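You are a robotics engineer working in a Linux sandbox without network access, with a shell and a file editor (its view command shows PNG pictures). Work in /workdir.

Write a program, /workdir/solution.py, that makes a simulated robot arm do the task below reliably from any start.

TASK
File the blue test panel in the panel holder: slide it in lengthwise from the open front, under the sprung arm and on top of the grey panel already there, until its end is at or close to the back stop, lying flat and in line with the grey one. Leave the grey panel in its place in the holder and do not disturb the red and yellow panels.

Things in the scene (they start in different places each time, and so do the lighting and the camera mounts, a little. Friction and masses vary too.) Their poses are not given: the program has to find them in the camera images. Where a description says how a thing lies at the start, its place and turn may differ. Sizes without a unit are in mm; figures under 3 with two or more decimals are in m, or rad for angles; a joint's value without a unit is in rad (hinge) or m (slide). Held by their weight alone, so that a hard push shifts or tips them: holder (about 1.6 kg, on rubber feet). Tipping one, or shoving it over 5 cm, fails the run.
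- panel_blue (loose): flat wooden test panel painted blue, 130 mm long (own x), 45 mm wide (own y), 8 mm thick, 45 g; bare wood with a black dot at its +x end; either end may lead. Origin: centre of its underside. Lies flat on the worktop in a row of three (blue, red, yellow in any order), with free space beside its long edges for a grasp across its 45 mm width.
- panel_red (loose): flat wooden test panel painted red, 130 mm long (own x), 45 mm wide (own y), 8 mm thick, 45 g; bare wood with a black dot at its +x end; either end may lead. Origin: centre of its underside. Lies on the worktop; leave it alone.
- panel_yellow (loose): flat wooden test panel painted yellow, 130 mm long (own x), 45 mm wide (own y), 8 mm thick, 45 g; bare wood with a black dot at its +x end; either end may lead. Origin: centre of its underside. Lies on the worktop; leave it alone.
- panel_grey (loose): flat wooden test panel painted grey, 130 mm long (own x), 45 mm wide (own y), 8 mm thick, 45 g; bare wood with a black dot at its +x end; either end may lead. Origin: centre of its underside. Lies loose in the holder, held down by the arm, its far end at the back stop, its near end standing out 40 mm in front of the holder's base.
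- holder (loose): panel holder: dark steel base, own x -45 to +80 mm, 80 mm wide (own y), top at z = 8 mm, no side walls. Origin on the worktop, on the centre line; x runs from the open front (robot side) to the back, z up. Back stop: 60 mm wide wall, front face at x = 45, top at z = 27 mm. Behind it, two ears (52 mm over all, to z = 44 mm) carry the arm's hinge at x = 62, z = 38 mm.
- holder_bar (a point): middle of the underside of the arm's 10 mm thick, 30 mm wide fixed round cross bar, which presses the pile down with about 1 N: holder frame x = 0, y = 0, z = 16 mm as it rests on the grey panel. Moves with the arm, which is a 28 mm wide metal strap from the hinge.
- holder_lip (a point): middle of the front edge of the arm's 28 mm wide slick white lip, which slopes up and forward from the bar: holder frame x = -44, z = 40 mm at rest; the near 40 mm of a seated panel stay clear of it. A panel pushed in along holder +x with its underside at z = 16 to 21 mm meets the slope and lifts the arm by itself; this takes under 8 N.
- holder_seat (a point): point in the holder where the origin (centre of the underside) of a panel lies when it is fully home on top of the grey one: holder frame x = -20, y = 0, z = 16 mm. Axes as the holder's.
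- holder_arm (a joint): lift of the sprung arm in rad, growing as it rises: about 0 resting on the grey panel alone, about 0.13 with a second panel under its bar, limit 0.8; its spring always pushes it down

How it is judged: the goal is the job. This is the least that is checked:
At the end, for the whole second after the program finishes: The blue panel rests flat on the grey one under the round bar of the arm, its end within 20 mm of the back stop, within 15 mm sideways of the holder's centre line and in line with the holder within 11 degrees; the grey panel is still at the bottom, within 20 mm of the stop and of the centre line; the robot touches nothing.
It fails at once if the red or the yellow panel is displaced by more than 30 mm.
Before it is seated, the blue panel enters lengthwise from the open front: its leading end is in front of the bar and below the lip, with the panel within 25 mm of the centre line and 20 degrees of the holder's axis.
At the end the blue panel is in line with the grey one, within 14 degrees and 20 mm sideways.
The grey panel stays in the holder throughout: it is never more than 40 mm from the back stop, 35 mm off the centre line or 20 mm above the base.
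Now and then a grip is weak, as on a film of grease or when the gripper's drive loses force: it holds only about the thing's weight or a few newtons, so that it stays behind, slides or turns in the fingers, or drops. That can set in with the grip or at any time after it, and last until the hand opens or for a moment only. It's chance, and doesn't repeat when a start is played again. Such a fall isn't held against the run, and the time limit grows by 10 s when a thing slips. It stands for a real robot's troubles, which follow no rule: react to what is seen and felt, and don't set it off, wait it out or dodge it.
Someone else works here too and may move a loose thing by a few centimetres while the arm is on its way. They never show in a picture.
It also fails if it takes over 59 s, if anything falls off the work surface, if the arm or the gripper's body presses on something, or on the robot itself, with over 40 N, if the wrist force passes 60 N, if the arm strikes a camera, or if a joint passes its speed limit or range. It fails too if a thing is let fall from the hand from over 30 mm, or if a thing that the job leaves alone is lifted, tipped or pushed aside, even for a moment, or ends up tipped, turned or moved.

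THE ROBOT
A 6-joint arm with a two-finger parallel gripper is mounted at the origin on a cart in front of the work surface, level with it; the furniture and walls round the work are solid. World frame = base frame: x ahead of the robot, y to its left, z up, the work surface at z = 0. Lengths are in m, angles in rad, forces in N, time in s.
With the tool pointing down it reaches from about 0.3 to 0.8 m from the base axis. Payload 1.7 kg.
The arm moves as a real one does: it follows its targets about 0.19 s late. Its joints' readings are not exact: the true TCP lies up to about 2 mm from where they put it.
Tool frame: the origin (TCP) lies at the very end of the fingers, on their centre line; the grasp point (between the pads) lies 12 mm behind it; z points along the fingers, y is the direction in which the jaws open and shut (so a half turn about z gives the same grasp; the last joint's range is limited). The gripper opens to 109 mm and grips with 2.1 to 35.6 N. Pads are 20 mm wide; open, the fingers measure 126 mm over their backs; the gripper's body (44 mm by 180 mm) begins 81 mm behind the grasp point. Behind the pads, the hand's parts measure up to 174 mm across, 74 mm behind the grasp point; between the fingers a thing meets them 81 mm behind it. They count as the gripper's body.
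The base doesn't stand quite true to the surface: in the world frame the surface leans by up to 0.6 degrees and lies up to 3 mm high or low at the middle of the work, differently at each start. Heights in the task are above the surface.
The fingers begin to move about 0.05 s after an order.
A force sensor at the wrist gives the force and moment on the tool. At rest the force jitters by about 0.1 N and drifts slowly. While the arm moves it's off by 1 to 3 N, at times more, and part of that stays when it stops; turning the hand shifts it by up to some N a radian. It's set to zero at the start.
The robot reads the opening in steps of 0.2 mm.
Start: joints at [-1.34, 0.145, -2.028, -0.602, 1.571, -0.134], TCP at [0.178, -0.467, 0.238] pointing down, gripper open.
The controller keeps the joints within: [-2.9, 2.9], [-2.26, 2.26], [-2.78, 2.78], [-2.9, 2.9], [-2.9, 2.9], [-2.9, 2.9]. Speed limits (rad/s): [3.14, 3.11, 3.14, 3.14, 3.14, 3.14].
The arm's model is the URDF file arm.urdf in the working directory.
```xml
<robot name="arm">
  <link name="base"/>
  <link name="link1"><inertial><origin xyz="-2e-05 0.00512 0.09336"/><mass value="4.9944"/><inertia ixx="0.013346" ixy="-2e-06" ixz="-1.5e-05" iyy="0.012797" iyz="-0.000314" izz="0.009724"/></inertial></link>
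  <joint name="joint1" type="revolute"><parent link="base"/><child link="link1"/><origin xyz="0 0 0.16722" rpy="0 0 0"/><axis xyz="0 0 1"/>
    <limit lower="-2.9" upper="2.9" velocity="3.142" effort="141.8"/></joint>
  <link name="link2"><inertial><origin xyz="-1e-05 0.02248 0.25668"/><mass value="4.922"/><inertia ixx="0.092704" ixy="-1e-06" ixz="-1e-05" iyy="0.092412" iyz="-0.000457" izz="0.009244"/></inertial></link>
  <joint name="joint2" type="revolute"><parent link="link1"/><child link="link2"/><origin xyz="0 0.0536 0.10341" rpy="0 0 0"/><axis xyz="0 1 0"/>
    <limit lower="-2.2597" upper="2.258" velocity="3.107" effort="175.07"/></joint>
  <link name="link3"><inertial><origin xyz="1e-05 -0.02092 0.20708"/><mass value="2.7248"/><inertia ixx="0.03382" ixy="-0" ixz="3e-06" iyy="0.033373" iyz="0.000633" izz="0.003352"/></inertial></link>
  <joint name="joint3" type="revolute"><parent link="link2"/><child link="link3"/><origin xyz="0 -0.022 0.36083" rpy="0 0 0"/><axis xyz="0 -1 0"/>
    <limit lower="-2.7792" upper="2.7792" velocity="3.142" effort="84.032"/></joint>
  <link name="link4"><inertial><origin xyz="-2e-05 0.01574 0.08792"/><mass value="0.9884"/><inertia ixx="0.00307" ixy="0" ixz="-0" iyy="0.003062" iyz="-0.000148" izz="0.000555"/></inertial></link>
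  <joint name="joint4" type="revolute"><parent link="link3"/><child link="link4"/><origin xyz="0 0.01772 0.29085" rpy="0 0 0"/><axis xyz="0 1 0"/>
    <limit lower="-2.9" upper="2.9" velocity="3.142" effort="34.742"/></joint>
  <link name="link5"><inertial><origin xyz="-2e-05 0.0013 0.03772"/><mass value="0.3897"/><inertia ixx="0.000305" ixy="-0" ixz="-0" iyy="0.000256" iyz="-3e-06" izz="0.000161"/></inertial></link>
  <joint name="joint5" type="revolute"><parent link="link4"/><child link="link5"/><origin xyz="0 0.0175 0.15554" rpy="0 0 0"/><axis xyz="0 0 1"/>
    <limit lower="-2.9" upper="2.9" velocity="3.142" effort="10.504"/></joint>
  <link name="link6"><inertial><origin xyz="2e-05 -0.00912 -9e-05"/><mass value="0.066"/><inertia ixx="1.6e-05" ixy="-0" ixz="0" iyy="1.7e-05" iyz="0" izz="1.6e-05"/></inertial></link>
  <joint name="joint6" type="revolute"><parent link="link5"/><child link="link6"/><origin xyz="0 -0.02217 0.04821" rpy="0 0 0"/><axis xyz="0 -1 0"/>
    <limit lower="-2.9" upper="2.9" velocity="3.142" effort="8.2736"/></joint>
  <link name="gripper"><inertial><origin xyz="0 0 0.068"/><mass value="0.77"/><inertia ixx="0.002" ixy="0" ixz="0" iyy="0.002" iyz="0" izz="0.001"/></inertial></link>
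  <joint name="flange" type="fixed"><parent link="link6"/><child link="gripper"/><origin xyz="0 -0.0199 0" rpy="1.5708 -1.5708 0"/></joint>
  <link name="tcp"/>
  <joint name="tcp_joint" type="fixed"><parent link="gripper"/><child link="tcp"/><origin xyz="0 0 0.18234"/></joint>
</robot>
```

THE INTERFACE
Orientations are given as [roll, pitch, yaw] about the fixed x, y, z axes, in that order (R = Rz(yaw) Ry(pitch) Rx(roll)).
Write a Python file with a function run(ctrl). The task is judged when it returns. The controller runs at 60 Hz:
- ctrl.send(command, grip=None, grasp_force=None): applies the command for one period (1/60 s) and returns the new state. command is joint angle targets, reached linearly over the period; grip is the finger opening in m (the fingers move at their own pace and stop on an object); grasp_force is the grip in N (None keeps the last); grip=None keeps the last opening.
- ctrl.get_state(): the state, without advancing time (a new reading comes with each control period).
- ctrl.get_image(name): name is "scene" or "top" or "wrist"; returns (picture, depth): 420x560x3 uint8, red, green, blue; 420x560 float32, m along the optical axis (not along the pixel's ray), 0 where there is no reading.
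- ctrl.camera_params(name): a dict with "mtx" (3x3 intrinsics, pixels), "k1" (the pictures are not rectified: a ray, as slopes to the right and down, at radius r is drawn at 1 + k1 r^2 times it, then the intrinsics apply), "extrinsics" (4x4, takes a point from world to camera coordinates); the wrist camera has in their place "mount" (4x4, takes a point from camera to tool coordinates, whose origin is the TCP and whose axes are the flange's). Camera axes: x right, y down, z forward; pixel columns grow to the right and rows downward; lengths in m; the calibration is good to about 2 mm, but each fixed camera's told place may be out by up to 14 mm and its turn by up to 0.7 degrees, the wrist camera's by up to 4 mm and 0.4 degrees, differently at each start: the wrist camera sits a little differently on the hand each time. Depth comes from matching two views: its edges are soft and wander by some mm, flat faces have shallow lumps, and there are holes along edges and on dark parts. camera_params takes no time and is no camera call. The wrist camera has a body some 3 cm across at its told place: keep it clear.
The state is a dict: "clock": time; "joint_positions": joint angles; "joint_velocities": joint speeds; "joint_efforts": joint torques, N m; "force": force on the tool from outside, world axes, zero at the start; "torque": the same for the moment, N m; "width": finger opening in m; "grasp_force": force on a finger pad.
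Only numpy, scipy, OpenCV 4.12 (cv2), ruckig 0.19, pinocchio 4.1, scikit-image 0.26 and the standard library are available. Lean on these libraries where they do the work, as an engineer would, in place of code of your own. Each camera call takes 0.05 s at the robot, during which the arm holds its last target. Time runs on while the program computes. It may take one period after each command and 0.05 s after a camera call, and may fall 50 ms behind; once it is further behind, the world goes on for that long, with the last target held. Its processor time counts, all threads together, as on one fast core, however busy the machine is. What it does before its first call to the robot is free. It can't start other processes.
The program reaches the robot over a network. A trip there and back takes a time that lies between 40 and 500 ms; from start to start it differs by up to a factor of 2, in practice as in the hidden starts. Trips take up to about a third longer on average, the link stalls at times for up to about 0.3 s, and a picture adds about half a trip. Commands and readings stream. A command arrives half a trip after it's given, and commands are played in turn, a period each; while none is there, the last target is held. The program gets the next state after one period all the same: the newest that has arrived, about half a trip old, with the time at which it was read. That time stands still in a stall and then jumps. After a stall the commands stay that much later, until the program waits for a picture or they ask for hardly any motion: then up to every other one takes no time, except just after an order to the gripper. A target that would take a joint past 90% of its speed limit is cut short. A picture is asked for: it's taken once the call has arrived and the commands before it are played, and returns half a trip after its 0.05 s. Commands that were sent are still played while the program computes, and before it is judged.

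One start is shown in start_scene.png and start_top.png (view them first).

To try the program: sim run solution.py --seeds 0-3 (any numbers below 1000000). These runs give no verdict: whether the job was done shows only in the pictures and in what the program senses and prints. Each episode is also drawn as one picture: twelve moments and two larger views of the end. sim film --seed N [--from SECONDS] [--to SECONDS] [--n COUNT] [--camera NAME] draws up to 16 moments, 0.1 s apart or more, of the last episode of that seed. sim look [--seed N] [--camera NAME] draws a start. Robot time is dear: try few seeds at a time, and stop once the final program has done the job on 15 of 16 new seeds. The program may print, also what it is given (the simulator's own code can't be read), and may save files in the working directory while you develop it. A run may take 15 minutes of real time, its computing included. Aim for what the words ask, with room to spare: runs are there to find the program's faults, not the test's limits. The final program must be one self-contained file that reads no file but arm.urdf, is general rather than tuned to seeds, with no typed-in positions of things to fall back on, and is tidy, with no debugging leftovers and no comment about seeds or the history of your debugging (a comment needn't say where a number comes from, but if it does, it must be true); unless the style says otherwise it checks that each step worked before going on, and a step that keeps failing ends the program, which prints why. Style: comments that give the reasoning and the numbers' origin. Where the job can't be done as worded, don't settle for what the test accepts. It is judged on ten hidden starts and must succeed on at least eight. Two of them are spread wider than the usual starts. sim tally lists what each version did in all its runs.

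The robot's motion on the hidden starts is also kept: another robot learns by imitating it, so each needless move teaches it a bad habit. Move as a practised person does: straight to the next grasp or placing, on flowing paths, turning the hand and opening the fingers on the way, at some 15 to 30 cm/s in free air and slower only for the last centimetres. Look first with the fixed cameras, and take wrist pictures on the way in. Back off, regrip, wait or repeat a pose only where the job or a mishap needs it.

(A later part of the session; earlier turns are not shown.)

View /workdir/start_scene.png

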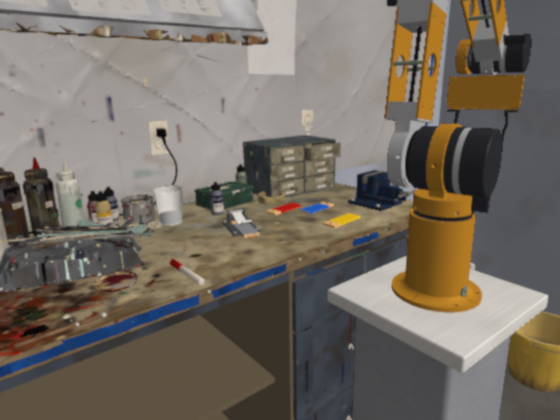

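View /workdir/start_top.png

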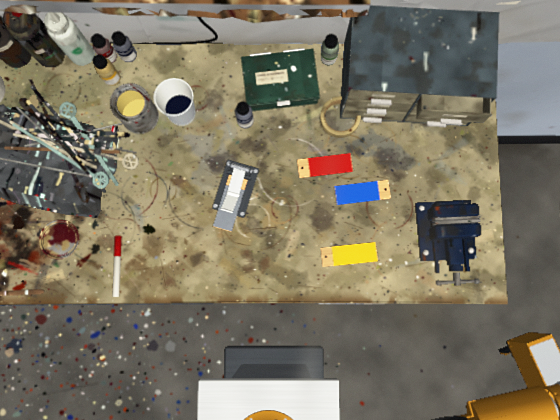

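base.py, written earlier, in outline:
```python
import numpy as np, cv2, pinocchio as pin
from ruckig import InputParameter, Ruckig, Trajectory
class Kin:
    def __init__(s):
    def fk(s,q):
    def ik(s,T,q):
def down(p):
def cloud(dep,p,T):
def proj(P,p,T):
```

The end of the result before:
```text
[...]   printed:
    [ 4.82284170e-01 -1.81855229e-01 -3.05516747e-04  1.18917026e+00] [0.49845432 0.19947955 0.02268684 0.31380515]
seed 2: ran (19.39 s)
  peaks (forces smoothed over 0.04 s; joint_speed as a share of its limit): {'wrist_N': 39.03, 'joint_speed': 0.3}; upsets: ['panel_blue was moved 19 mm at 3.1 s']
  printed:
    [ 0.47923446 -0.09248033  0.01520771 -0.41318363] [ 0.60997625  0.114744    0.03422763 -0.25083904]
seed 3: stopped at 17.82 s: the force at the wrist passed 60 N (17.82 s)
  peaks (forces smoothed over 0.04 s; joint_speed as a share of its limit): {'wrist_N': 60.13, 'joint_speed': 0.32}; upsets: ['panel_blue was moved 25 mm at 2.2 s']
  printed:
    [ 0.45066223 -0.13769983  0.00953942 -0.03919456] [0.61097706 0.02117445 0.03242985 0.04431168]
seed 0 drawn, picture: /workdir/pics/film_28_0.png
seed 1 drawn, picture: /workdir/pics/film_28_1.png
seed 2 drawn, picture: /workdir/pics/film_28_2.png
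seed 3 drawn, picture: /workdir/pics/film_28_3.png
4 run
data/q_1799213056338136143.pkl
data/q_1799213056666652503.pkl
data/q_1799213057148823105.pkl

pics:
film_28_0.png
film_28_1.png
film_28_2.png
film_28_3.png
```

```bash
cd /workdir; cat > v.py <<'E'
from base import *
import pickle,glob
K=Kin();rows=[]
for f in sorted(glob.glob('data/q_*.pkl')):
    pics,log,b,h=pickle.load(open(f,'rb')); print(f,b)
    for t,(r,p,s0,s1,n) in pics.items():
        print(t,s0['clock'],s1['clock'],K.fk(s0['joint_positions'])[:3,3].round(4),K.fk(s1['joint_positions'])[:3,3].round(4),K.fk(log[max(n-1,0)][0])[:3,3].round(4))
    i0=pics['low'][4]
    for i in list(range(i0,len(log),8)): q,s=log[i];print(i,round(s['clock'],3),round(K.fk(q)[2,3]*1e3,2),round(K.fk(s['joint_positions'])[2,3]*1e3,2),s['force'].round(1),round(s['width'],4),round(s['grasp_force'],1))
    r,p,s0,s1,n=pics['low'];W=cloud(r[1],p,K.fk(s1['joint_positions'])@p['mount']);print('table',np.median(W[50:200,150:400,2]))
    rows.append(np.hstack([pics[t][0][0] for t in('hov','look','above')]))
cv2.imwrite('o.png',np.vstack(rows)[:,:,::-1])
E
python v.py
```

View /workdir/o.png

View /workdir/pics/film_28_3.png

```text
data/q_1799213056338136143.pkl [ 0.63451842 -0.28838763  0.01312513 -0.4774225 ]
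top 0.0 0.15 [ 0.1783 -0.4667  0.2377] [ 0.1783 -0.4667  0.2377] [ 0.1783 -0.4667  0.2377]
w0 0.15 0.3667 [ 0.1783 -0.4667  0.2377] [ 0.1784 -0.467   0.2381] [ 0.1783 -0.4667  0.2377]
hov_moving 3.5833 3.7917 [ 0.6037 -0.2728  0.1024] [ 0.6033 -0.2725  0.0832] [ 0.6034 -0.2723  0.08  ]
hov 4.2833 4.4917 [ 0.6036 -0.2722  0.0805] [ 0.6035 -0.2722  0.0801] [ 0.6034 -0.2723  0.08  ]
look 6.8917 7.1 [0.4189 0.0333 0.1197] [0.4187 0.0337 0.1199] [0.4187 0.0339 0.12  ]
above 8.5083 8.7167 [0.5241 0.0757 0.1108] [0.5246 0.0759 0.1104] [0.5247 0.076  0.11  ]
pre 10.1 10.325 [0.4394 0.101  0.0808] [0.4387 0.1011 0.0806] [0.4382 0.1011 0.08  ]
low 11.725 11.95 [0.4378 0.1011 0.0126] [0.4383 0.1012 0.0124] [0.4382 0.1011 0.012 ]
touch 14.6417 14.825 [0.4385 0.1012 0.0044] [0.4385 0.1012 0.0044] [0.4382 0.1011 0.0033]
618 11.967 11.93 12.34 [-0.8 -0.1 -0.1] 0.0659 0.0
626 12.067 11.4 12.19 [-0.7 -0.4 -0. ] 0.0659 0.0
634 12.225 10.87 12.0 [-1.  -0.   0.1] 0.0659 0.0
642 12.358 10.33 11.55 [-0.7 -0.1 -0.2] 0.0659 0.0
650 12.5 9.8 10.95 [-0.8 -0.   0.1] 0.0659 0.0
658 12.633 9.27 10.42 [-1.   0.   0.3] 0.0659 0.0
666 12.767 8.73 9.9 [-0.9 -0.2  0.1] 0.0659 0.0
674 12.908 8.2 9.34 [-0.8 -0.2 -0. ] 0.0659 0.0
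682 13.033 7.67 8.84 [-0.8 -0.2  0.2] 0.0659 0.0
690 13.15 7.13 8.38 [-0.6 -0.3  0.1] 0.0659 0.0
698 13.3 6.6 7.78 [-0.8 -0.4 -0.2] 0.0659 0.0
706 13.442 6.07 7.21 [-1.1 -0.   0.1] 0.0659 0.0
714 13.55 5.53 6.79 [-1.  -0.   0.1] 0.0659 0.0
722 13.692 5.0 6.25 [-0.8 -0.   0.2] 0.0659 0.0
730 13.833 4.47 5.68 [-1.1 -0.3  0.1] 0.0659 0.0
738 13.942 3.93 5.25 [-1.1 -0.1  0.1] 0.0659 0.0
746 14.092 3.4 4.65 [-1.1 -0.1  0.1] 0.0659 0.0
754 14.2 3.27 4.5 [-9.7 -2.  11.1] 0.0659 5.5
762 14.367 3.27 4.4 [-22.   -4.   24.8] 0.0659 12.3
770 14.492 3.27 4.39 [-25.7  -4.3  28.5] 0.0659 14.2
778 14.642 3.27 4.38 [-26.9  -4.6  29.6] 0.0659 14.8
786 14.958 5.56 4.38 [-27.2  -4.4  30. ] 0.0659 14.9
794 15.092 15.17 4.38 [-27.3  -4.5  30.1] 0.0659 14.9
802 15.225 26.97 5.55 [-0.8 -0.5  0.2] 0.0659 0.0
810 15.358 32.92 12.33 [-0.4 -0.7 -0.7] 0.0659 0.0
818 15.492 33.27 24.42 [-1.2 -0.3  0.6] 0.0659 0.0
826 15.625 33.27 31.95 [-0.1  0.   0.4] 0.0635 0.0
834 15.75 33.27 33.1 [-0.4 -0.3 -0.1] 0.0466 0.0
842 15.892 33.27 32.69 [-0.8 -0.1 -0.1] 0.0243 0.0
850 16.025 33.27 32.82 [-0.8 -0.3  0.1] 0.0044 0.0
858 16.158 33.27 33.05 [-0.9  0.  -0.1] 0.0004 0.0
866 16.283 33.27 33.17 [-1.  -0.  -0.1] 0.008 0.0
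874 16.4 33.27 33.22 [-1.1 -0.2 -0. ] 0.0251 0.0
882 16.55 33.27 33.25 [-1.   0.1  0. ] 0.0486 0.0
table 0.005745929511689146
data/q_1799213056666652503.pkl [ 0.47923446 -0.09248033  0.01520771 -0.41318363]
top 0.0 0.25 [ 0.1783 -0.4666  0.2377] [ 0.1783 -0.4666  0.2377] [ 0.1783 -0.4666  0.2377]
w0 0.25 0.4917 [ 0.1783 -0.4666  0.2377] [ 0.1783 -0.4666  0.2377] [ 0.1783 -0.4666  0.2377]
hov_moving 3.6917 3.9583 [ 0.45   -0.0797  0.1089] [ 0.4484 -0.0792  0.0828] [ 0.4472 -0.0784  0.08  ]
hov 4.4667 4.7 [ 0.4475 -0.0785  0.0805] [ 0.4473 -0.0784  0.0801] [ 0.4472 -0.0784  0.08  ]
look 7.1 7.3917 [0.4472 0.0836 0.1197] [0.4473 0.084  0.1199] [0.4473 0.0842 0.12  ]
above 8.7833 9.075 [0.5511 0.1293 0.1108] [0.5518 0.1295 0.1103] [0.5519 0.1296 0.11  ]
pre 10.475 10.7333 [0.4657 0.1517 0.0795] [0.4649 0.1519 0.08  ] [0.4647 0.152  0.08  ]
low 12.1 12.3583 [0.4639 0.1519 0.0126] [0.4647 0.152  0.0124] [0.4647 0.152  0.012 ]
touch 15.8083 16.0833 [0.4649 0.1521 0.0016] [0.4649 0.1521 0.0016] [4.647e-01 1.520e-01 3.000e-04]
618 12.375 11.93 12.4 [ 0.1  0.3 -0.1] 0.0659 0.0
626 12.525 11.4 12.17 [ 0.2 -0.   0.1] 0.0659 0.0
634 12.667 10.87 12.04 [-0.1  0.  -0. ] 0.0659 0.0
642 12.775 10.33 11.75 [0.2 0.3 0. ] 0.0659 0.0
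650 12.917 9.8 11.16 [-0.2  0.2  0.1] 0.0659 0.0
658 13.075 9.27 10.52 [ 0.1 -0.   0.2] 0.0659 0.0
666 13.183 8.73 10.09 [ 0.   0.  -0.1] 0.0659 0.0
674 13.325 8.2 9.54 [0.  0.2 0.1] 0.0659 0.0
682 13.475 7.67 8.96 [ 0.2  0.1 -0. ] 0.0659 0.0
690 13.608 7.13 8.47 [-0.1 -0.   0. ] 0.0659 0.0
698 13.742 6.6 7.95 [-0.   0.  -0.1] 0.0659 0.0
706 13.867 6.07 7.44 [ 0.2  0.1 -0.1] 0.0659 0.0
714 14.0 5.53 6.92 [ 0. -0. -0.] 0.0659 0.0
722 14.142 5.0 6.38 [0.2 0.3 0.2] 0.0659 0.0
730 14.267 4.47 5.88 [-0.   0.4  0. ] 0.0659 0.0
738 14.383 3.93 5.41 [ 0.1  0.1 -0. ] 0.0659 0.0
746 14.533 3.4 4.81 [-0.1  0.2 -0.2] 0.0659 0.0
754 14.667 2.87 4.28 [0.3 0.5 0.3] 0.0659 0.0
762 14.8 2.33 3.75 [-0.1  0.2 -0. ] 0.0659 0.0
770 14.933 1.8 3.21 [ 0.   0.3 -0.1] 0.0659 0.0
778 15.067 1.27 2.68 [-0.1  0.2  0.3] 0.0659 0.0
786 15.208 0.73 2.11 [0.1 0.4 0. ] 0.0659 0.0
794 15.325 0.27 1.76 [-4.7 -1.1  6.2] 0.0659 3.0
802 15.458 0.27 1.68 [-13.3  -3.7  15.5] 0.0659 7.8
810 15.608 0.27 1.59 [-22.2  -6.3  25.6] 0.0659 12.7
818 15.733 0.27 1.57 [-24.5  -7.   28. ] 0.0659 13.9
826 16.108 0.42 1.56 [-25.7  -7.3  28.8] 0.0659 14.3
834 16.258 5.38 1.56 [-25.6  -7.2  28.5] 0.0659 14.3
842 16.392 16.83 1.56 [-25.6  -7.3  28.8] 0.0659 14.3
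850 16.533 27.16 3.48 [-0.1 -0.4 -0.3] 0.0659 0.0
858 16.658 30.26 12.23 [ 0.4  0.2 -0.6] 0.0659 0.0
866 16.783 30.27 23.32 [-0.6 -0.2  0. ] 0.0659 0.0
874 16.792 30.27 23.91 [-0.2 -0.2  0.2] 0.0659 0.0
882 17.033 30.27 29.97 [ 0.4 -0.  -0.3] 0.049 0.0
890 17.192 30.27 29.73 [-0.1  0.1 -0.1] 0.0243 0.0
898 17.292 30.27 29.84 [ 0.   0.3 -0.2] 0.0087 0.0
906 17.442 30.27 30.08 [-0.1  0.1 -0.3] 0.0004 0.0
914 17.592 30.27 30.19 [ 0.2  0.2 -0.2] 0.0038 0.0
922 17.733 30.27 30.23 [ 0.   0.1 -0.1] 0.0239 0.0
930 17.858 30.27 30.25 [-0.   0.2 -0.1] 0.0433 0.0
table 0.0027299220244919042
data/q_1799213057148823105.pkl [ 4.82284170e-01 -1.81855229e-01 -3.05516747e-04  1.18917026e+00]
top 0.0 0.2417 [ 0.1783 -0.4666  0.2377] [ 0.1783 -0.4666  0.2377] [ 0.1783 -0.4666  0.2377]
w0 0.2417 0.5583 [ 0.1783 -0.4666  0.2377] [ 0.1783 -0.4666  0.2377] [ 0.1783 -0.4666  0.2377]
hov_moving 3.7833 4.1333 [ 0.4715 -0.216   0.1213] [ 0.47   -0.2151  0.0827] [ 0.4692 -0.2143  0.08  ]
hov 4.6417 4.9583 [ 0.4695 -0.2144  0.0804] [ 0.4693 -0.2143  0.0801] [ 0.4692 -0.2143  0.08  ]
look 7.375 7.6833 [0.3782 0.0858 0.1201] [0.3775 0.0864 0.12  ] [0.3774 0.0866 0.12  ]
above 9.0917 9.4917 [0.4399 0.1795 0.1101] [0.4413 0.1808 0.1101] [0.4414 0.181  0.11  ]
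pre 10.8917 11.25 [0.3569 0.1547 0.0803] [0.356  0.1533 0.0802] [0.3558 0.1532 0.08  ]
low 12.6583 12.9833 [0.3546 0.1529 0.0124] [0.3558 0.1532 0.0124] [0.3558 0.1532 0.012 ]
touch 16.2917 16.6 [0.356  0.1532 0.0022] [0.356  0.1532 0.0022] [0.3558 0.1532 0.0007]
618 13.0 11.93 12.33 [0.2 0.8 0.1] 0.0659 0.0
626 13.092 11.4 12.19 [ 0.3  1.2 -0. ] 0.0659 0.0
634 13.25 10.87 12.07 [0.2 1.  0.1] 0.0659 0.0
642 13.358 10.33 11.91 [0.2 1.  0.2] 0.0659 0.0
650 13.525 9.8 11.26 [ 0.2  1.  -0.1] 0.0659 0.0
658 13.642 9.27 10.78 [ 0.3  1.  -0. ] 0.0659 0.0
666 13.8 8.73 10.26 [0.3 1.  0. ] 0.0659 0.0
674 13.9 8.2 9.96 [0.3 1.1 0. ] 0.0659 0.0
682 14.042 7.67 9.41 [0.3 0.9 0.2] 0.0659 0.0
690 14.192 7.13 8.8 [0.4 0.9 0.4] 0.0659 0.0
698 14.333 6.6 8.24 [0.1 0.8 0.1] 0.0659 0.0
706 14.467 6.07 7.71 [ 0.   1.3 -0.1] 0.0659 0.0
714 14.6 5.53 7.18 [ 0.3  1.1 -0.1] 0.0659 0.0
722 14.675 5.0 6.88 [ 0.3  1.1 -0.1] 0.0659 0.0
730 14.867 4.47 6.11 [0.1 1.  0.1] 0.0659 0.0
738 14.967 3.93 5.71 [0.1 1.  0.1] 0.0659 0.0
746 15.117 3.4 5.11 [-0.   1.   0.1] 0.0659 0.0
754 15.233 2.87 4.65 [0.  1.  0.1] 0.0659 0.0
762 15.4 2.33 3.98 [0.4 1.  0.1] 0.0659 0.0
770 15.525 1.8 3.48 [0.1 1.  0. ] 0.0659 0.0
778 15.667 1.27 2.91 [ 0.1  0.9 -0.2] 0.0659 0.0
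786 15.8 0.73 2.44 [-1.7  0.9  3.4] 0.0659 1.8
794 15.883 0.73 2.37 [-8.6  0.3 12.1] 0.0659 6.0
802 16.042 0.73 2.27 [-21.6  -2.1  28.6] 0.0659 14.3
810 16.2 0.73 2.24 [-27.4  -3.5  37.3] 0.0659 18.6
818 16.633 0.78 2.23 [-27.8  -3.8  38.4] 0.0659 19.1
826 16.792 4.78 2.23 [-28.   -3.7  38.6] 0.0659 19.1
834 16.933 15.73 2.23 [-27.9  -3.8  38.5] 0.0659 19.1
842 17.025 26.68 2.25 [-24.3  -2.9  34.2] 0.0659 17.0
850 17.2 30.69 6.69 [-0.   1.2 -1.2] 0.0659 0.0
858 17.317 30.73 16.71 [ 0.6  0.6 -0.7] 0.0659 0.0
866 17.467 30.73 27.36 [0.6 1.  0.3] 0.0659 0.0
874 17.6 30.73 30.0 [0.1 1.  0.2] 0.0526 0.0
882 17.717 30.73 30.06 [ 0.4  1.3 -0.2] 0.0348 0.0
890 17.858 30.73 30.18 [0.5 1.2 0. ] 0.0127 0.0
898 17.967 30.73 30.4 [0.4 1.2 0. ] 0.0015 0.0
906 18.125 30.73 30.62 [0.3 1.  0. ] 0.0015 0.0
914 18.258 30.73 30.69 [ 0.4  1.  -0. ] 0.0188 0.0
922 18.4 30.73 30.72 [ 0.4  1.  -0.1] 0.0407 0.0
table 0.0021490575988222377
```

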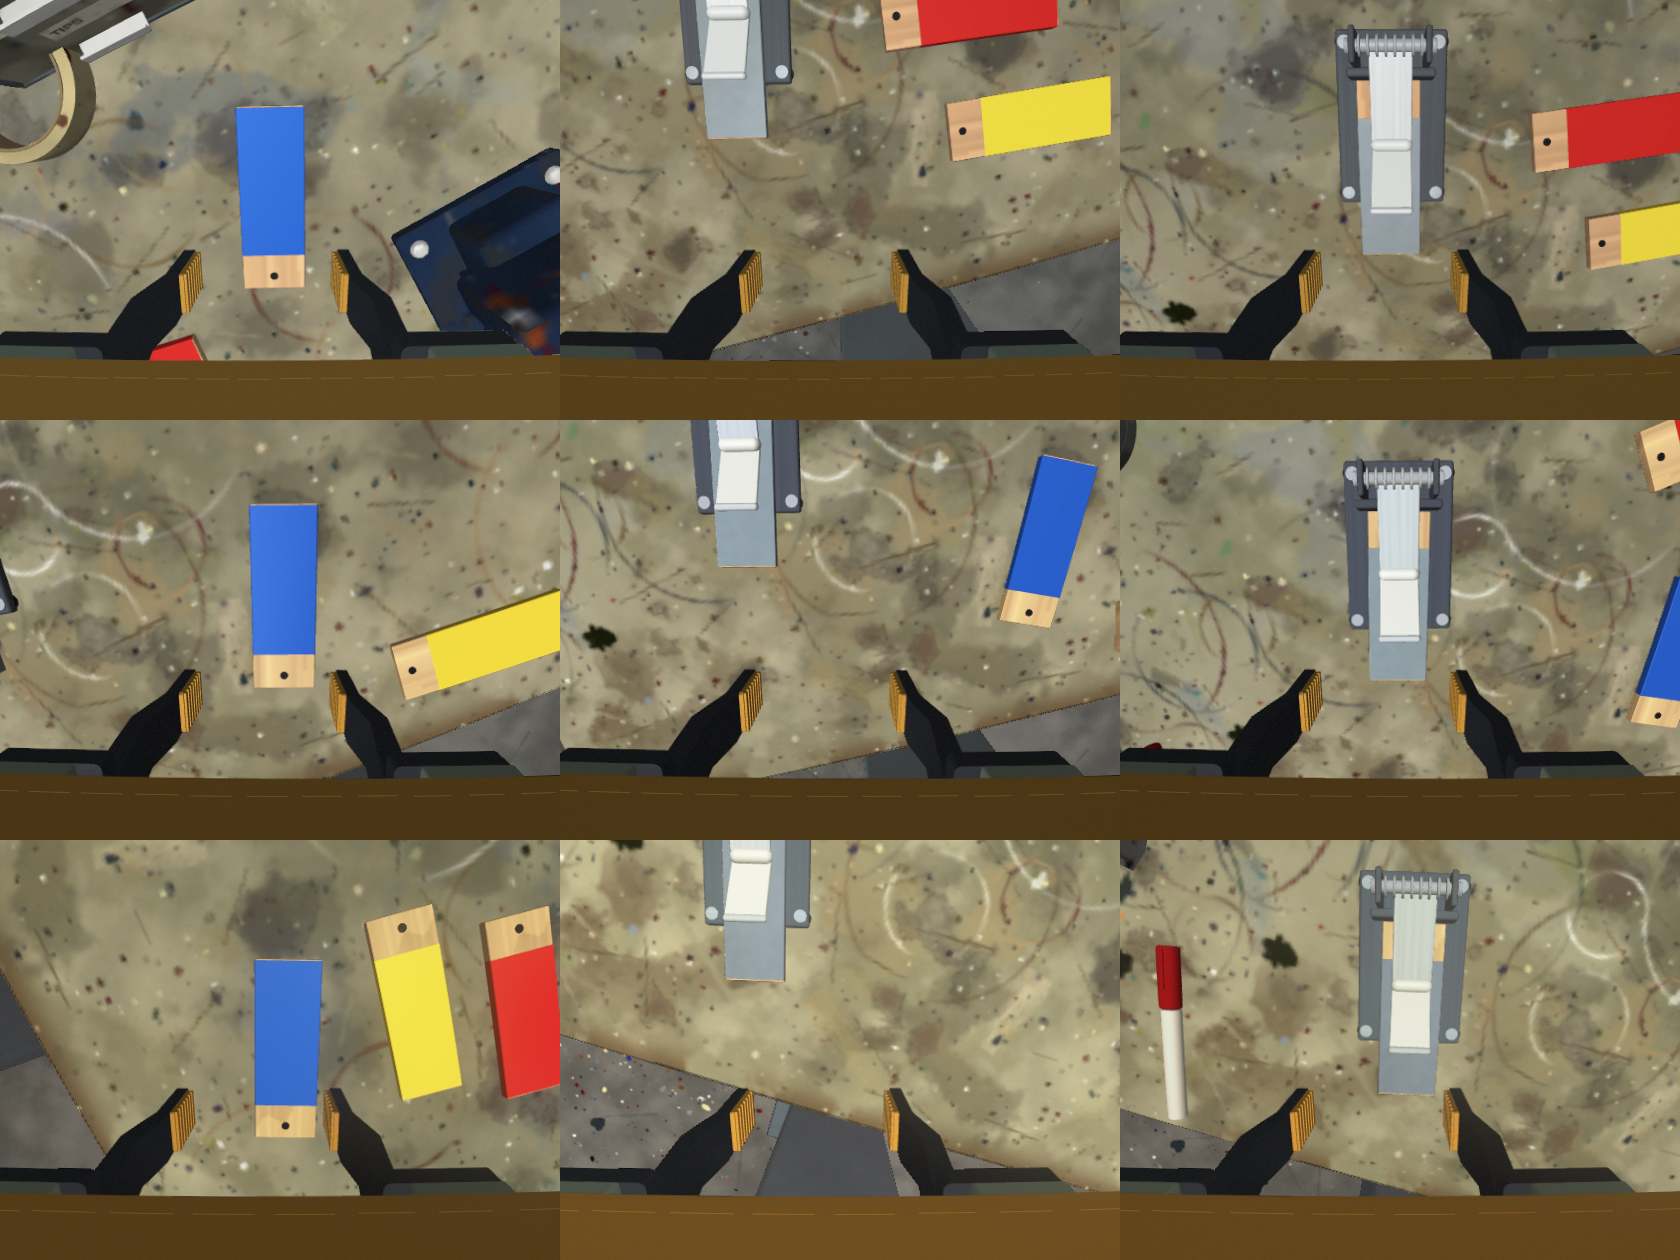

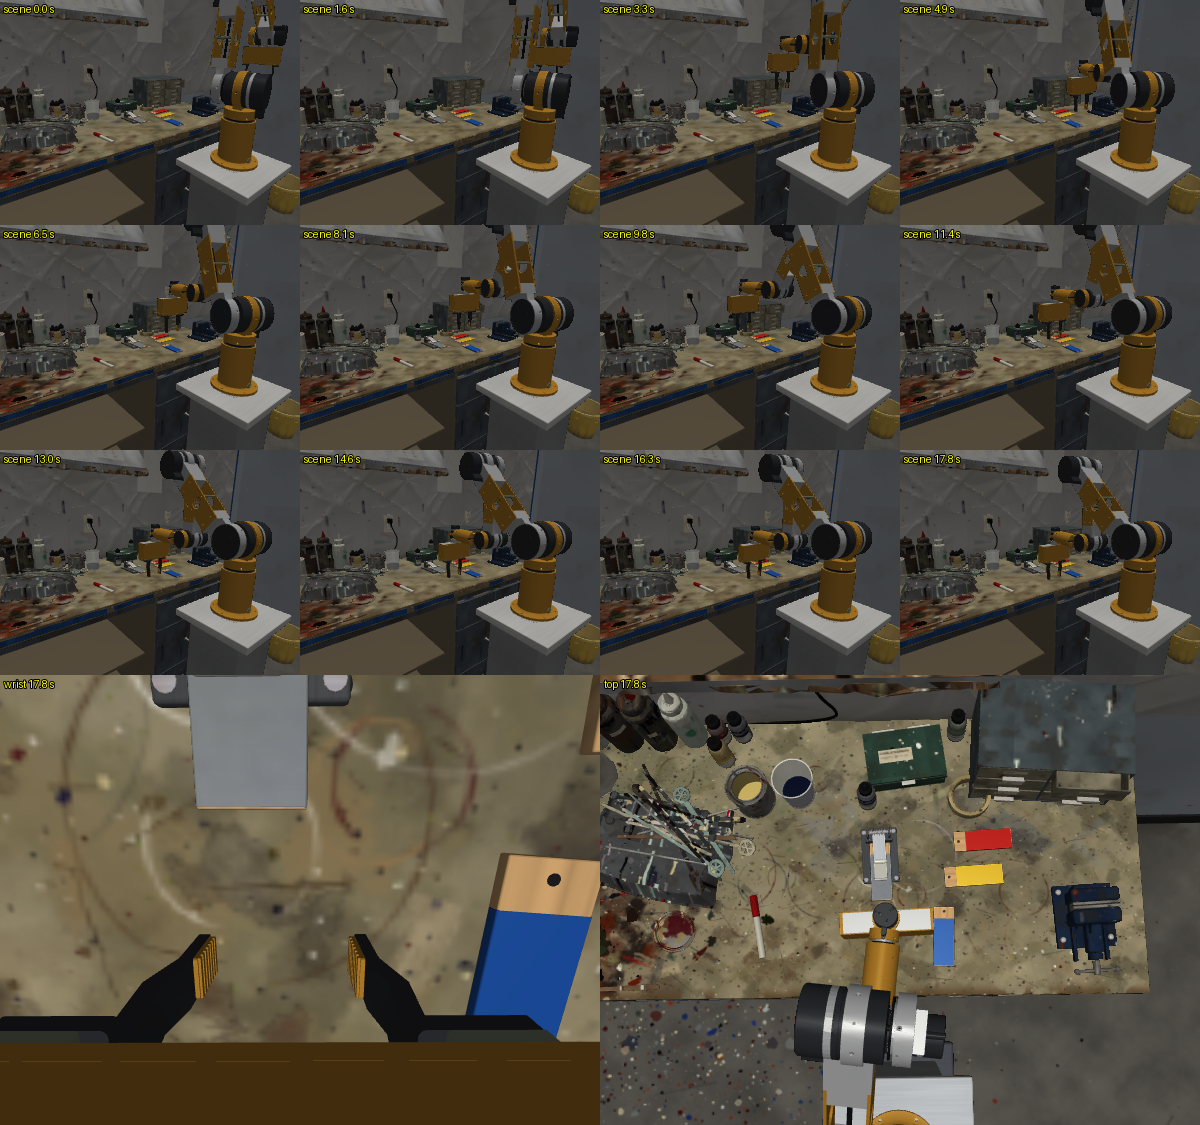

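```bash
cd /workdir; cat > v.py <<'E'
from base import *
import pickle,glob
from scipy.optimize import least_squares
K=Kin()
def pads(im,dep,p):
    hsv=cv2.cvtColor(im,cv2.COLOR_RGB2HSV)
    near=cv2.dilate(((dep>0)&(dep<.2)).astype('u1'),np.ones((7,7)))
    m=cv2.inRange(hsv,(12,110,70),(30,255,255))*near
    m=cv2.morphologyEx(m,cv2.MORPH_CLOSE,np.ones((3,3)));m=cv2.morphologyEx(m,cv2.MORPH_OPEN,np.ones((3,3)))
    n,l,st,c=cv2.connectedComponentsWithStats(m);o=[];zs=[]
    for s in(-1,1):
        e=proj(np.array([0,s*.056,-.012]),p,p['mount']);k=1+np.argmin(np.linalg.norm(c[1:]-e,axis=1)+1e3*(st[1:,4]<300));o.append(c[k]);z=dep[l==k];zs.append(np.median(z[z>0]))
    return np.array(o),np.mean(zs)
D=[pickle.load(open(f,'rb'))['wrist'] for f in sorted(glob.glob('data/p_*.pkl'))]
def tri(o,p,h=.0555):
    r=least_squares(lambda c:(proj(np.array([c-[0,h,0],c+[0,h,0]]),p,p['mount']).astype('f8')-o).ravel(),[0,0,-.012],diff_step=None,x_scale=1e-3,jac=lambda c:np.array([(proj(np.array([c+d-[0,h,0],c+d+[0,h,0]]),p,p['mount'])-proj(np.array([c-[0,h,0],c+[0,h,0]]),p,p['mount'])).ravel()/1e-3 for d in np.eye(3)*1e-3]).T);return r.x
A=[]
for (im,dep),p in D:
    o,z=pads(im,dep,p);c=tri(o,p);zz=((c-p['mount'][:3,3])@p['mount'][:3,:3])[2];A.append([*c,z-zz]);
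A=np.array(A)*1e3;print(A.round(1),A.mean(0),A.std(0),A.min(0),A.max(0))
rows=[]
for f,touch in zip(sorted(glob.glob('data/q_*.pkl')),(4.6,1.85,2.5)):
    pics,log,b,h=pickle.load(open(f,'rb'))
    (im,dep),p,*_=pics['w0'];o,z=pads(im,dep,p);c=tri(o,p);zz=((c-p['mount'][:3,3])@p['mount'][:3,:3])[2];print('pad',c*1e3,(z-zz)*1e3,'touch',touch)
    M=p['mount'].copy();M[:3,3]-=c-A.mean(0)[:3]/1e3
    tp=K.fk(pics['touch'][3]['joint_positions'])[:3,3]
    for t in ('hov_moving','hov','look','above','pre','low','touch'):
        r,p,s0,s1,n=pics[t];T=K.fk(s1['joint_positions']);W=cloud(r[1],p,T@M)[::4,::4].reshape(-1,3);W=W[abs(W[:,2])<.012]
        pl=np.array([0,0,np.median(W[:,2])])
        for th in(.004,.002,.0015):
            X=np.c_[W[:,:2]-T[:2,3],np.ones(len(W))];k=abs(X@pl-W[:,2])<th;pl=np.linalg.lstsq(X[k],W[k,2],rcond=None)[0]
        vz=(K.fk(s1['joint_positions']+s1['joint_velocities']*.01)-T)[2,3]*100
        print(t,'slope deg',np.degrees(pl[:2]).round(2),'z here',round(pl[2]*1e3,2),'at touch',round(1e3*(pl@[*(tp[:2]-T[:2,3]),1]),2),'sd',round(np.std((X@pl-W[:,2])[k])*1e3,2),'vz',round(vz,4))
        if t in('hov','above'):
            ctr=(np.r_[b[:2],b[3]] if t=='hov' else np.r_[h[:2],h[3]]);y,x=np.mgrid[.11:-.11:-.0004,.07:-.07:-.0004]
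            cc,ss=np.cos(ctr[2]),np.sin(ctr[2]);P=np.dstack([ctr[0]+cc*y-ss*x,ctr[1]+ss*y+cc*x,0*x]);P[...,2]=(P[...,:2]-T[:2,3])@pl[:2]+pl[2]+.008
            rows.append(cv2.remap(r[0],proj(P,p,T@M),None,cv2.INTER_CUBIC))
    for t in('hov_moving',): n=pics[t][4];print([ (round(s['clock'],3),round(K.fk(s['joint_positions'])[2,3]*1e3,1)) for q,s in log[n-1:n+14]])
cv2.imwrite('o.png',np.vstack([np.hstack(rows[::2]),np.hstack(rows[1::2])])[:,:,::-1])
E
python v.py
```

View /workdir/o.png

```text
[[ -3.1  -0.1 -17.2  -4.5]
 [ -2.4   0.5 -18.8  -2.9]
 [  0.   -0.6 -19.5  -3.6]
 [ -1.8  -3.4 -18.5  -2.8]
 [  0.7  -0.6 -14.7  -3.7]
 [ -0.4   0.5 -20.7  -2.4]
 [ -0.4  -1.7 -18.9  -3.9]
 [  2.8   0.4 -16.2  -3.1]
 [ -3.3   0.6 -16.1  -3.1]
 [ -0.1   1.  -18.9  -3.8]
 [ -2.4  -3.2 -15.9  -3. ]
 [ -1.1  -1.9 -18.7  -3.1]
 [  1.1  -1.  -20.5  -2.7]
 [ -0.3   1.4 -19.5  -3.4]
 [ -1.9   0.3 -18.4  -1.7]
 [  0.3  -4.3 -20.6  -3. ]
 [ -2.3  -1.2 -20.   -3. ]
 [  2.2  -1.3 -20.4  -3.8]
 [ -2.6  -0.1 -20.4  -3.6]
 [ -0.9  -2.7 -18.   -3.1]
 [ -0.1  -0.5 -19.3  -3.7]
 [  1.2  -0.4 -19.   -3.2]
 [ -1.3  -0.2 -20.8  -2.4]
 [ -1.6  -0.  -16.5  -3.3]] [ -0.73468851  -0.7681927  -18.65598451  -3.20136501] [1.57443477 1.43194854 1.69943938 0.57760825] [ -3.29591277  -4.29995138 -20.84394718  -4.53601997] [  2.7517743    1.43015374 -14.74964868  -1.66706042]
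pad [ -2.38748556   0.49194542 -18.8456944 ] -3.351894697638358 touch 4.6
hov_moving slope deg [0.17 0.34] z here -2.27 at touch -0.56 sd 0.64 vz -0.0305
hov slope deg [0.11 0.36] z here 3.36 at touch 5.41 sd 0.64 vz -0.0023
look slope deg [0.17 0.42] z here 4.97 at touch 5.52 sd 0.65 vz 0.0022
above slope deg [0.16 0.43] z here 5.03 at touch 4.98 sd 0.65 vz -0.0021
pre slope deg [0.18 0.44] z here 5.14 at touch 5.14 sd 0.63 vz -0.0053
low slope deg [0.19 0.45] z here 5.12 at touch 5.13 sd 0.61 vz -0.0021
touch slope deg [0.2  0.45] z here 5.31 at touch 5.31 sd 0.6 vz 0.0019
[(3.583, np.float64(102.4)), (3.808, np.float64(82.7)), (3.825, np.float64(82.4)), (3.842, np.float64(82.2)), (3.858, np.float64(82.0)), (3.875, np.float64(81.9)), (3.892, np.float64(81.9)), (3.908, np.float64(81.8)), (3.925, np.float64(81.8)), (3.942, np.float64(81.8)), (3.958, np.float64(81.8)), (3.967, np.float64(81.8)), (3.983, np.float64(81.8)), (4.0, np.float64(81.7)), (4.025, np.float64(81.6))]
pad [ -3.11755838  -0.05743271 -17.21327698] -4.559537053195367 touch 1.85
hov_moving slope deg [ 0.15 -0.02] z here -3.0 at touch -3.05 sd 0.64 vz -0.0255
hov slope deg [ 0.12 -0.02] z here 2.37 at touch 2.34 sd 0.63 vz -0.0008
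look slope deg [0.26 0.02] z here 3.96 at touch 4.07 sd 0.65 vz 0.0024
above slope deg [0.23 0.03] z here 4.11 at touch 3.77 sd 0.65 vz -0.0013
pre slope deg [0.3  0.05] z here 4.15 at touch 4.15 sd 0.63 vz 0.0
low slope deg [0.28 0.06] z here 3.37 at touch 3.37 sd 0.6 vz -0.0024
touch slope deg [0.28 0.05] z here 3.49 at touch 3.49 sd 0.6 vz 0.001
[(3.692, np.float64(108.9)), (3.975, np.float64(82.5)), (4.0, np.float64(82.1)), (4.017, np.float64(82.0)), (4.033, np.float64(81.9)), (4.05, np.float64(81.8)), (4.067, np.float64(81.8)), (4.083, np.float64(81.8)), (4.092, np.float64(81.8)), (4.108, np.float64(81.7)), (4.125, np.float64(81.7)), (4.142, np.float64(81.7)), (4.158, np.float64(81.7)), (4.175, np.float64(81.6)), (4.192, np.float64(81.6))]
pad [ -1.74999343  -3.35457697 -18.51316039] -3.654288902581099 touch 2.5
hov_moving slope deg [-0.6  -0.36] z here -3.84 at touch -4.94 sd 0.64 vz -0.0194
hov slope deg [-0.61 -0.35] z here 1.79 at touch 0.74 sd 0.64 vz 0.0002
look slope deg [-0.46 -0.17] z here 2.22 at touch 2.2 sd 0.65 vz -0.0003
above slope deg [-0.4  -0.13] z here 1.6 at touch 2.27 sd 0.64 vz -0.0007
pre slope deg [-0.4  -0.13] z here 2.37 at touch 2.37 sd 0.64 vz 0.0001
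low slope deg [-0.38 -0.13] z here 2.35 at touch 2.35 sd 0.61 vz -0.003
touch slope deg [-0.39 -0.14] z here 2.66 at touch 2.66 sd 0.6 vz 0.0002
[(3.783, np.float64(121.3)), (4.15, np.float64(82.4)), (4.167, np.float64(82.2)), (4.183, np.float64(82.0)), (4.2, np.float64(81.9)), (4.217, np.float64(81.9)), (4.233, np.float64(81.8)), (4.25, np.float64(81.8)), (4.267, np.float64(81.8)), (4.283, np.float64(81.8)), (4.3, np.float64(81.7)), (4.325, np.float64(81.7)), (4.342, np.float64(81.6)), (4.358, np.float64(81.6)), (4.375, np.float64(81.5))]
```

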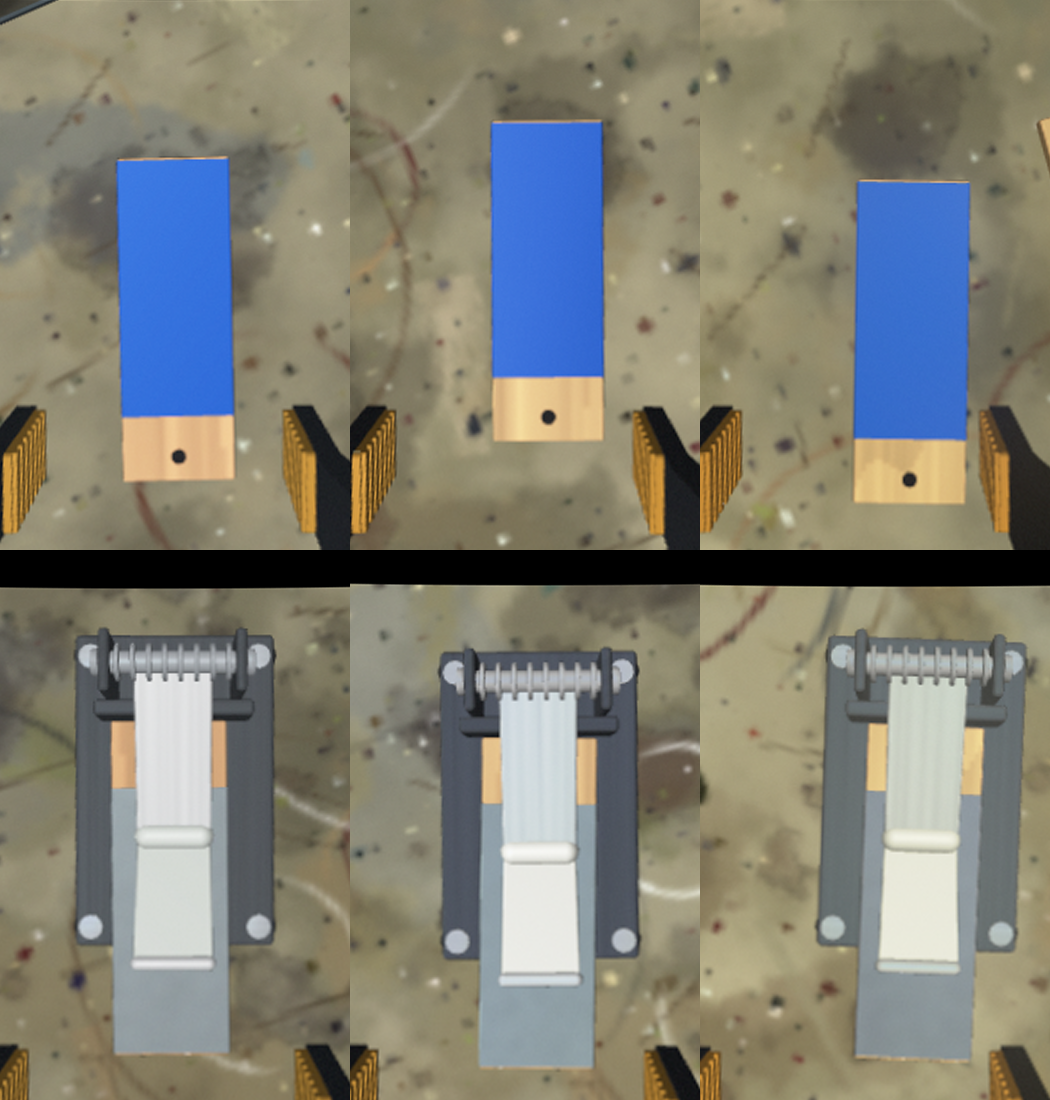

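```bash
cd /workdir; cat >> v.py <<'E'
print('-----')
C=[]
for (im,dep),p in D:
    o,z=pads(im,dep,p);r=cv2.undistortPoints(o.reshape(-1,1,2),p['mtx'],np.array([p['k1'],0,0,0])).reshape(2,2).mean(0);C.append(p['mount']@np.r_[r*z,z,1])
print(np.mean(C,0),np.std(C,0))
pics,log,b,h=pickle.load(open(sorted(glob.glob('data/q_*.pkl'))[0],'rb'))
r,p,s0,s1,n=pics['above'];W=cloud(r[1],p,p['mount']);dark=(r[0].max(-1)<50)&(r[1]>0)&(r[1]<.19);W=W[cv2.erode(dark.astype('u1'),np.ones((5,5)))>0]
for z in range(0,100,8):
    k=(-W[:,2]*1e3>z)&(-W[:,2]*1e3<z+8)
    if k.sum()>5: print(z,np.percentile(abs(W[k,1]),[2,98]).round(3),np.percentile(W[k,0],[2,98]).round(3))
(im,dep),p=D[0];W=cloud(dep,p,K.fk(pics['w0'][3]['joint_positions'])@p['mount']);print(np.percentile(W[100:200,:60,2][dep[100:200,:60]>0],[50,90,99]))
r,p,s0,s1,n=pics['hov'];W=cloud(r[1],p,K.fk(s1['joint_positions'])@p['mount']);print(np.percentile(W[200:330,480:,2][r[1][200:330,480:]>0],[50,90,99]))
q=log[500][0]
for x in(.4,.36,.34,.33,.32,.3):
  for z in(.02,.07): q=K.ik(down([x,0,z,0]),q);print(x,z,q.round(2))
E
python v.py | sed -n '/-----/,$p'
```

```text
-----
[ 6.48067784e-04 -5.79833921e-04 -2.16123398e-02  1.00000000e+00] [0.0015907  0.00140548 0.00168719 0.        ]
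8 [0.036 0.038] [0.007 0.008]
16 [0.036 0.04 ] [0.007 0.008]
24 [0.036 0.04 ] [0.007 0.008]
32 [0.035 0.04 ] [-0.01   0.007]
40 [0.035 0.042] [-0.01   0.007]
48 [0.037 0.044] [-0.01   0.008]
56 [0.038 0.043] [-0.009  0.008]
64 [0.037 0.045] [-0.004  0.008]
72 [0.036 0.043] [-0.    0.01]
80 [0.034 0.062] [0.005 0.016]
88 [0.034 0.061] [0.012 0.017]
[0.03553106 0.07138886 0.07262312]
[0.06960645 0.10362893 0.11052327]
0.4 0.02 [-0.17  0.77 -2.58 -1.78  1.57 -0.17]
0.4 0.07 [-0.17  0.51 -2.58 -1.52  1.57 -0.17]
0.36 0.02 [-0.19  0.85 -2.72 -2.    1.57 -0.19]
0.36 0.07 [-0.19  0.52 -2.72 -1.67  1.57 -0.19]
0.34 0.02 [-0.2   0.92 -2.79 -2.14  1.57 -0.2 ]
0.34 0.07 [-0.2   0.54 -2.8  -1.77  1.57 -0.2 ]
0.33 0.02 [-0.2   0.97 -2.83 -2.23  1.57 -0.2 ]
0.33 0.07 [-0.2   0.56 -2.83 -1.82  1.57 -0.2 ]
0.32 0.02 [-0.21  1.04 -2.87 -2.34  1.57 -0.21]
0.32 0.07 [-0.21  0.59 -2.87 -1.89  1.57 -0.21]
0.3 0.02 [-0.22  1.23 -2.95 -2.62  1.57 -0.22]
0.3 0.07 [-0.22  0.69 -2.96 -2.08  1.57 -0.22]
```

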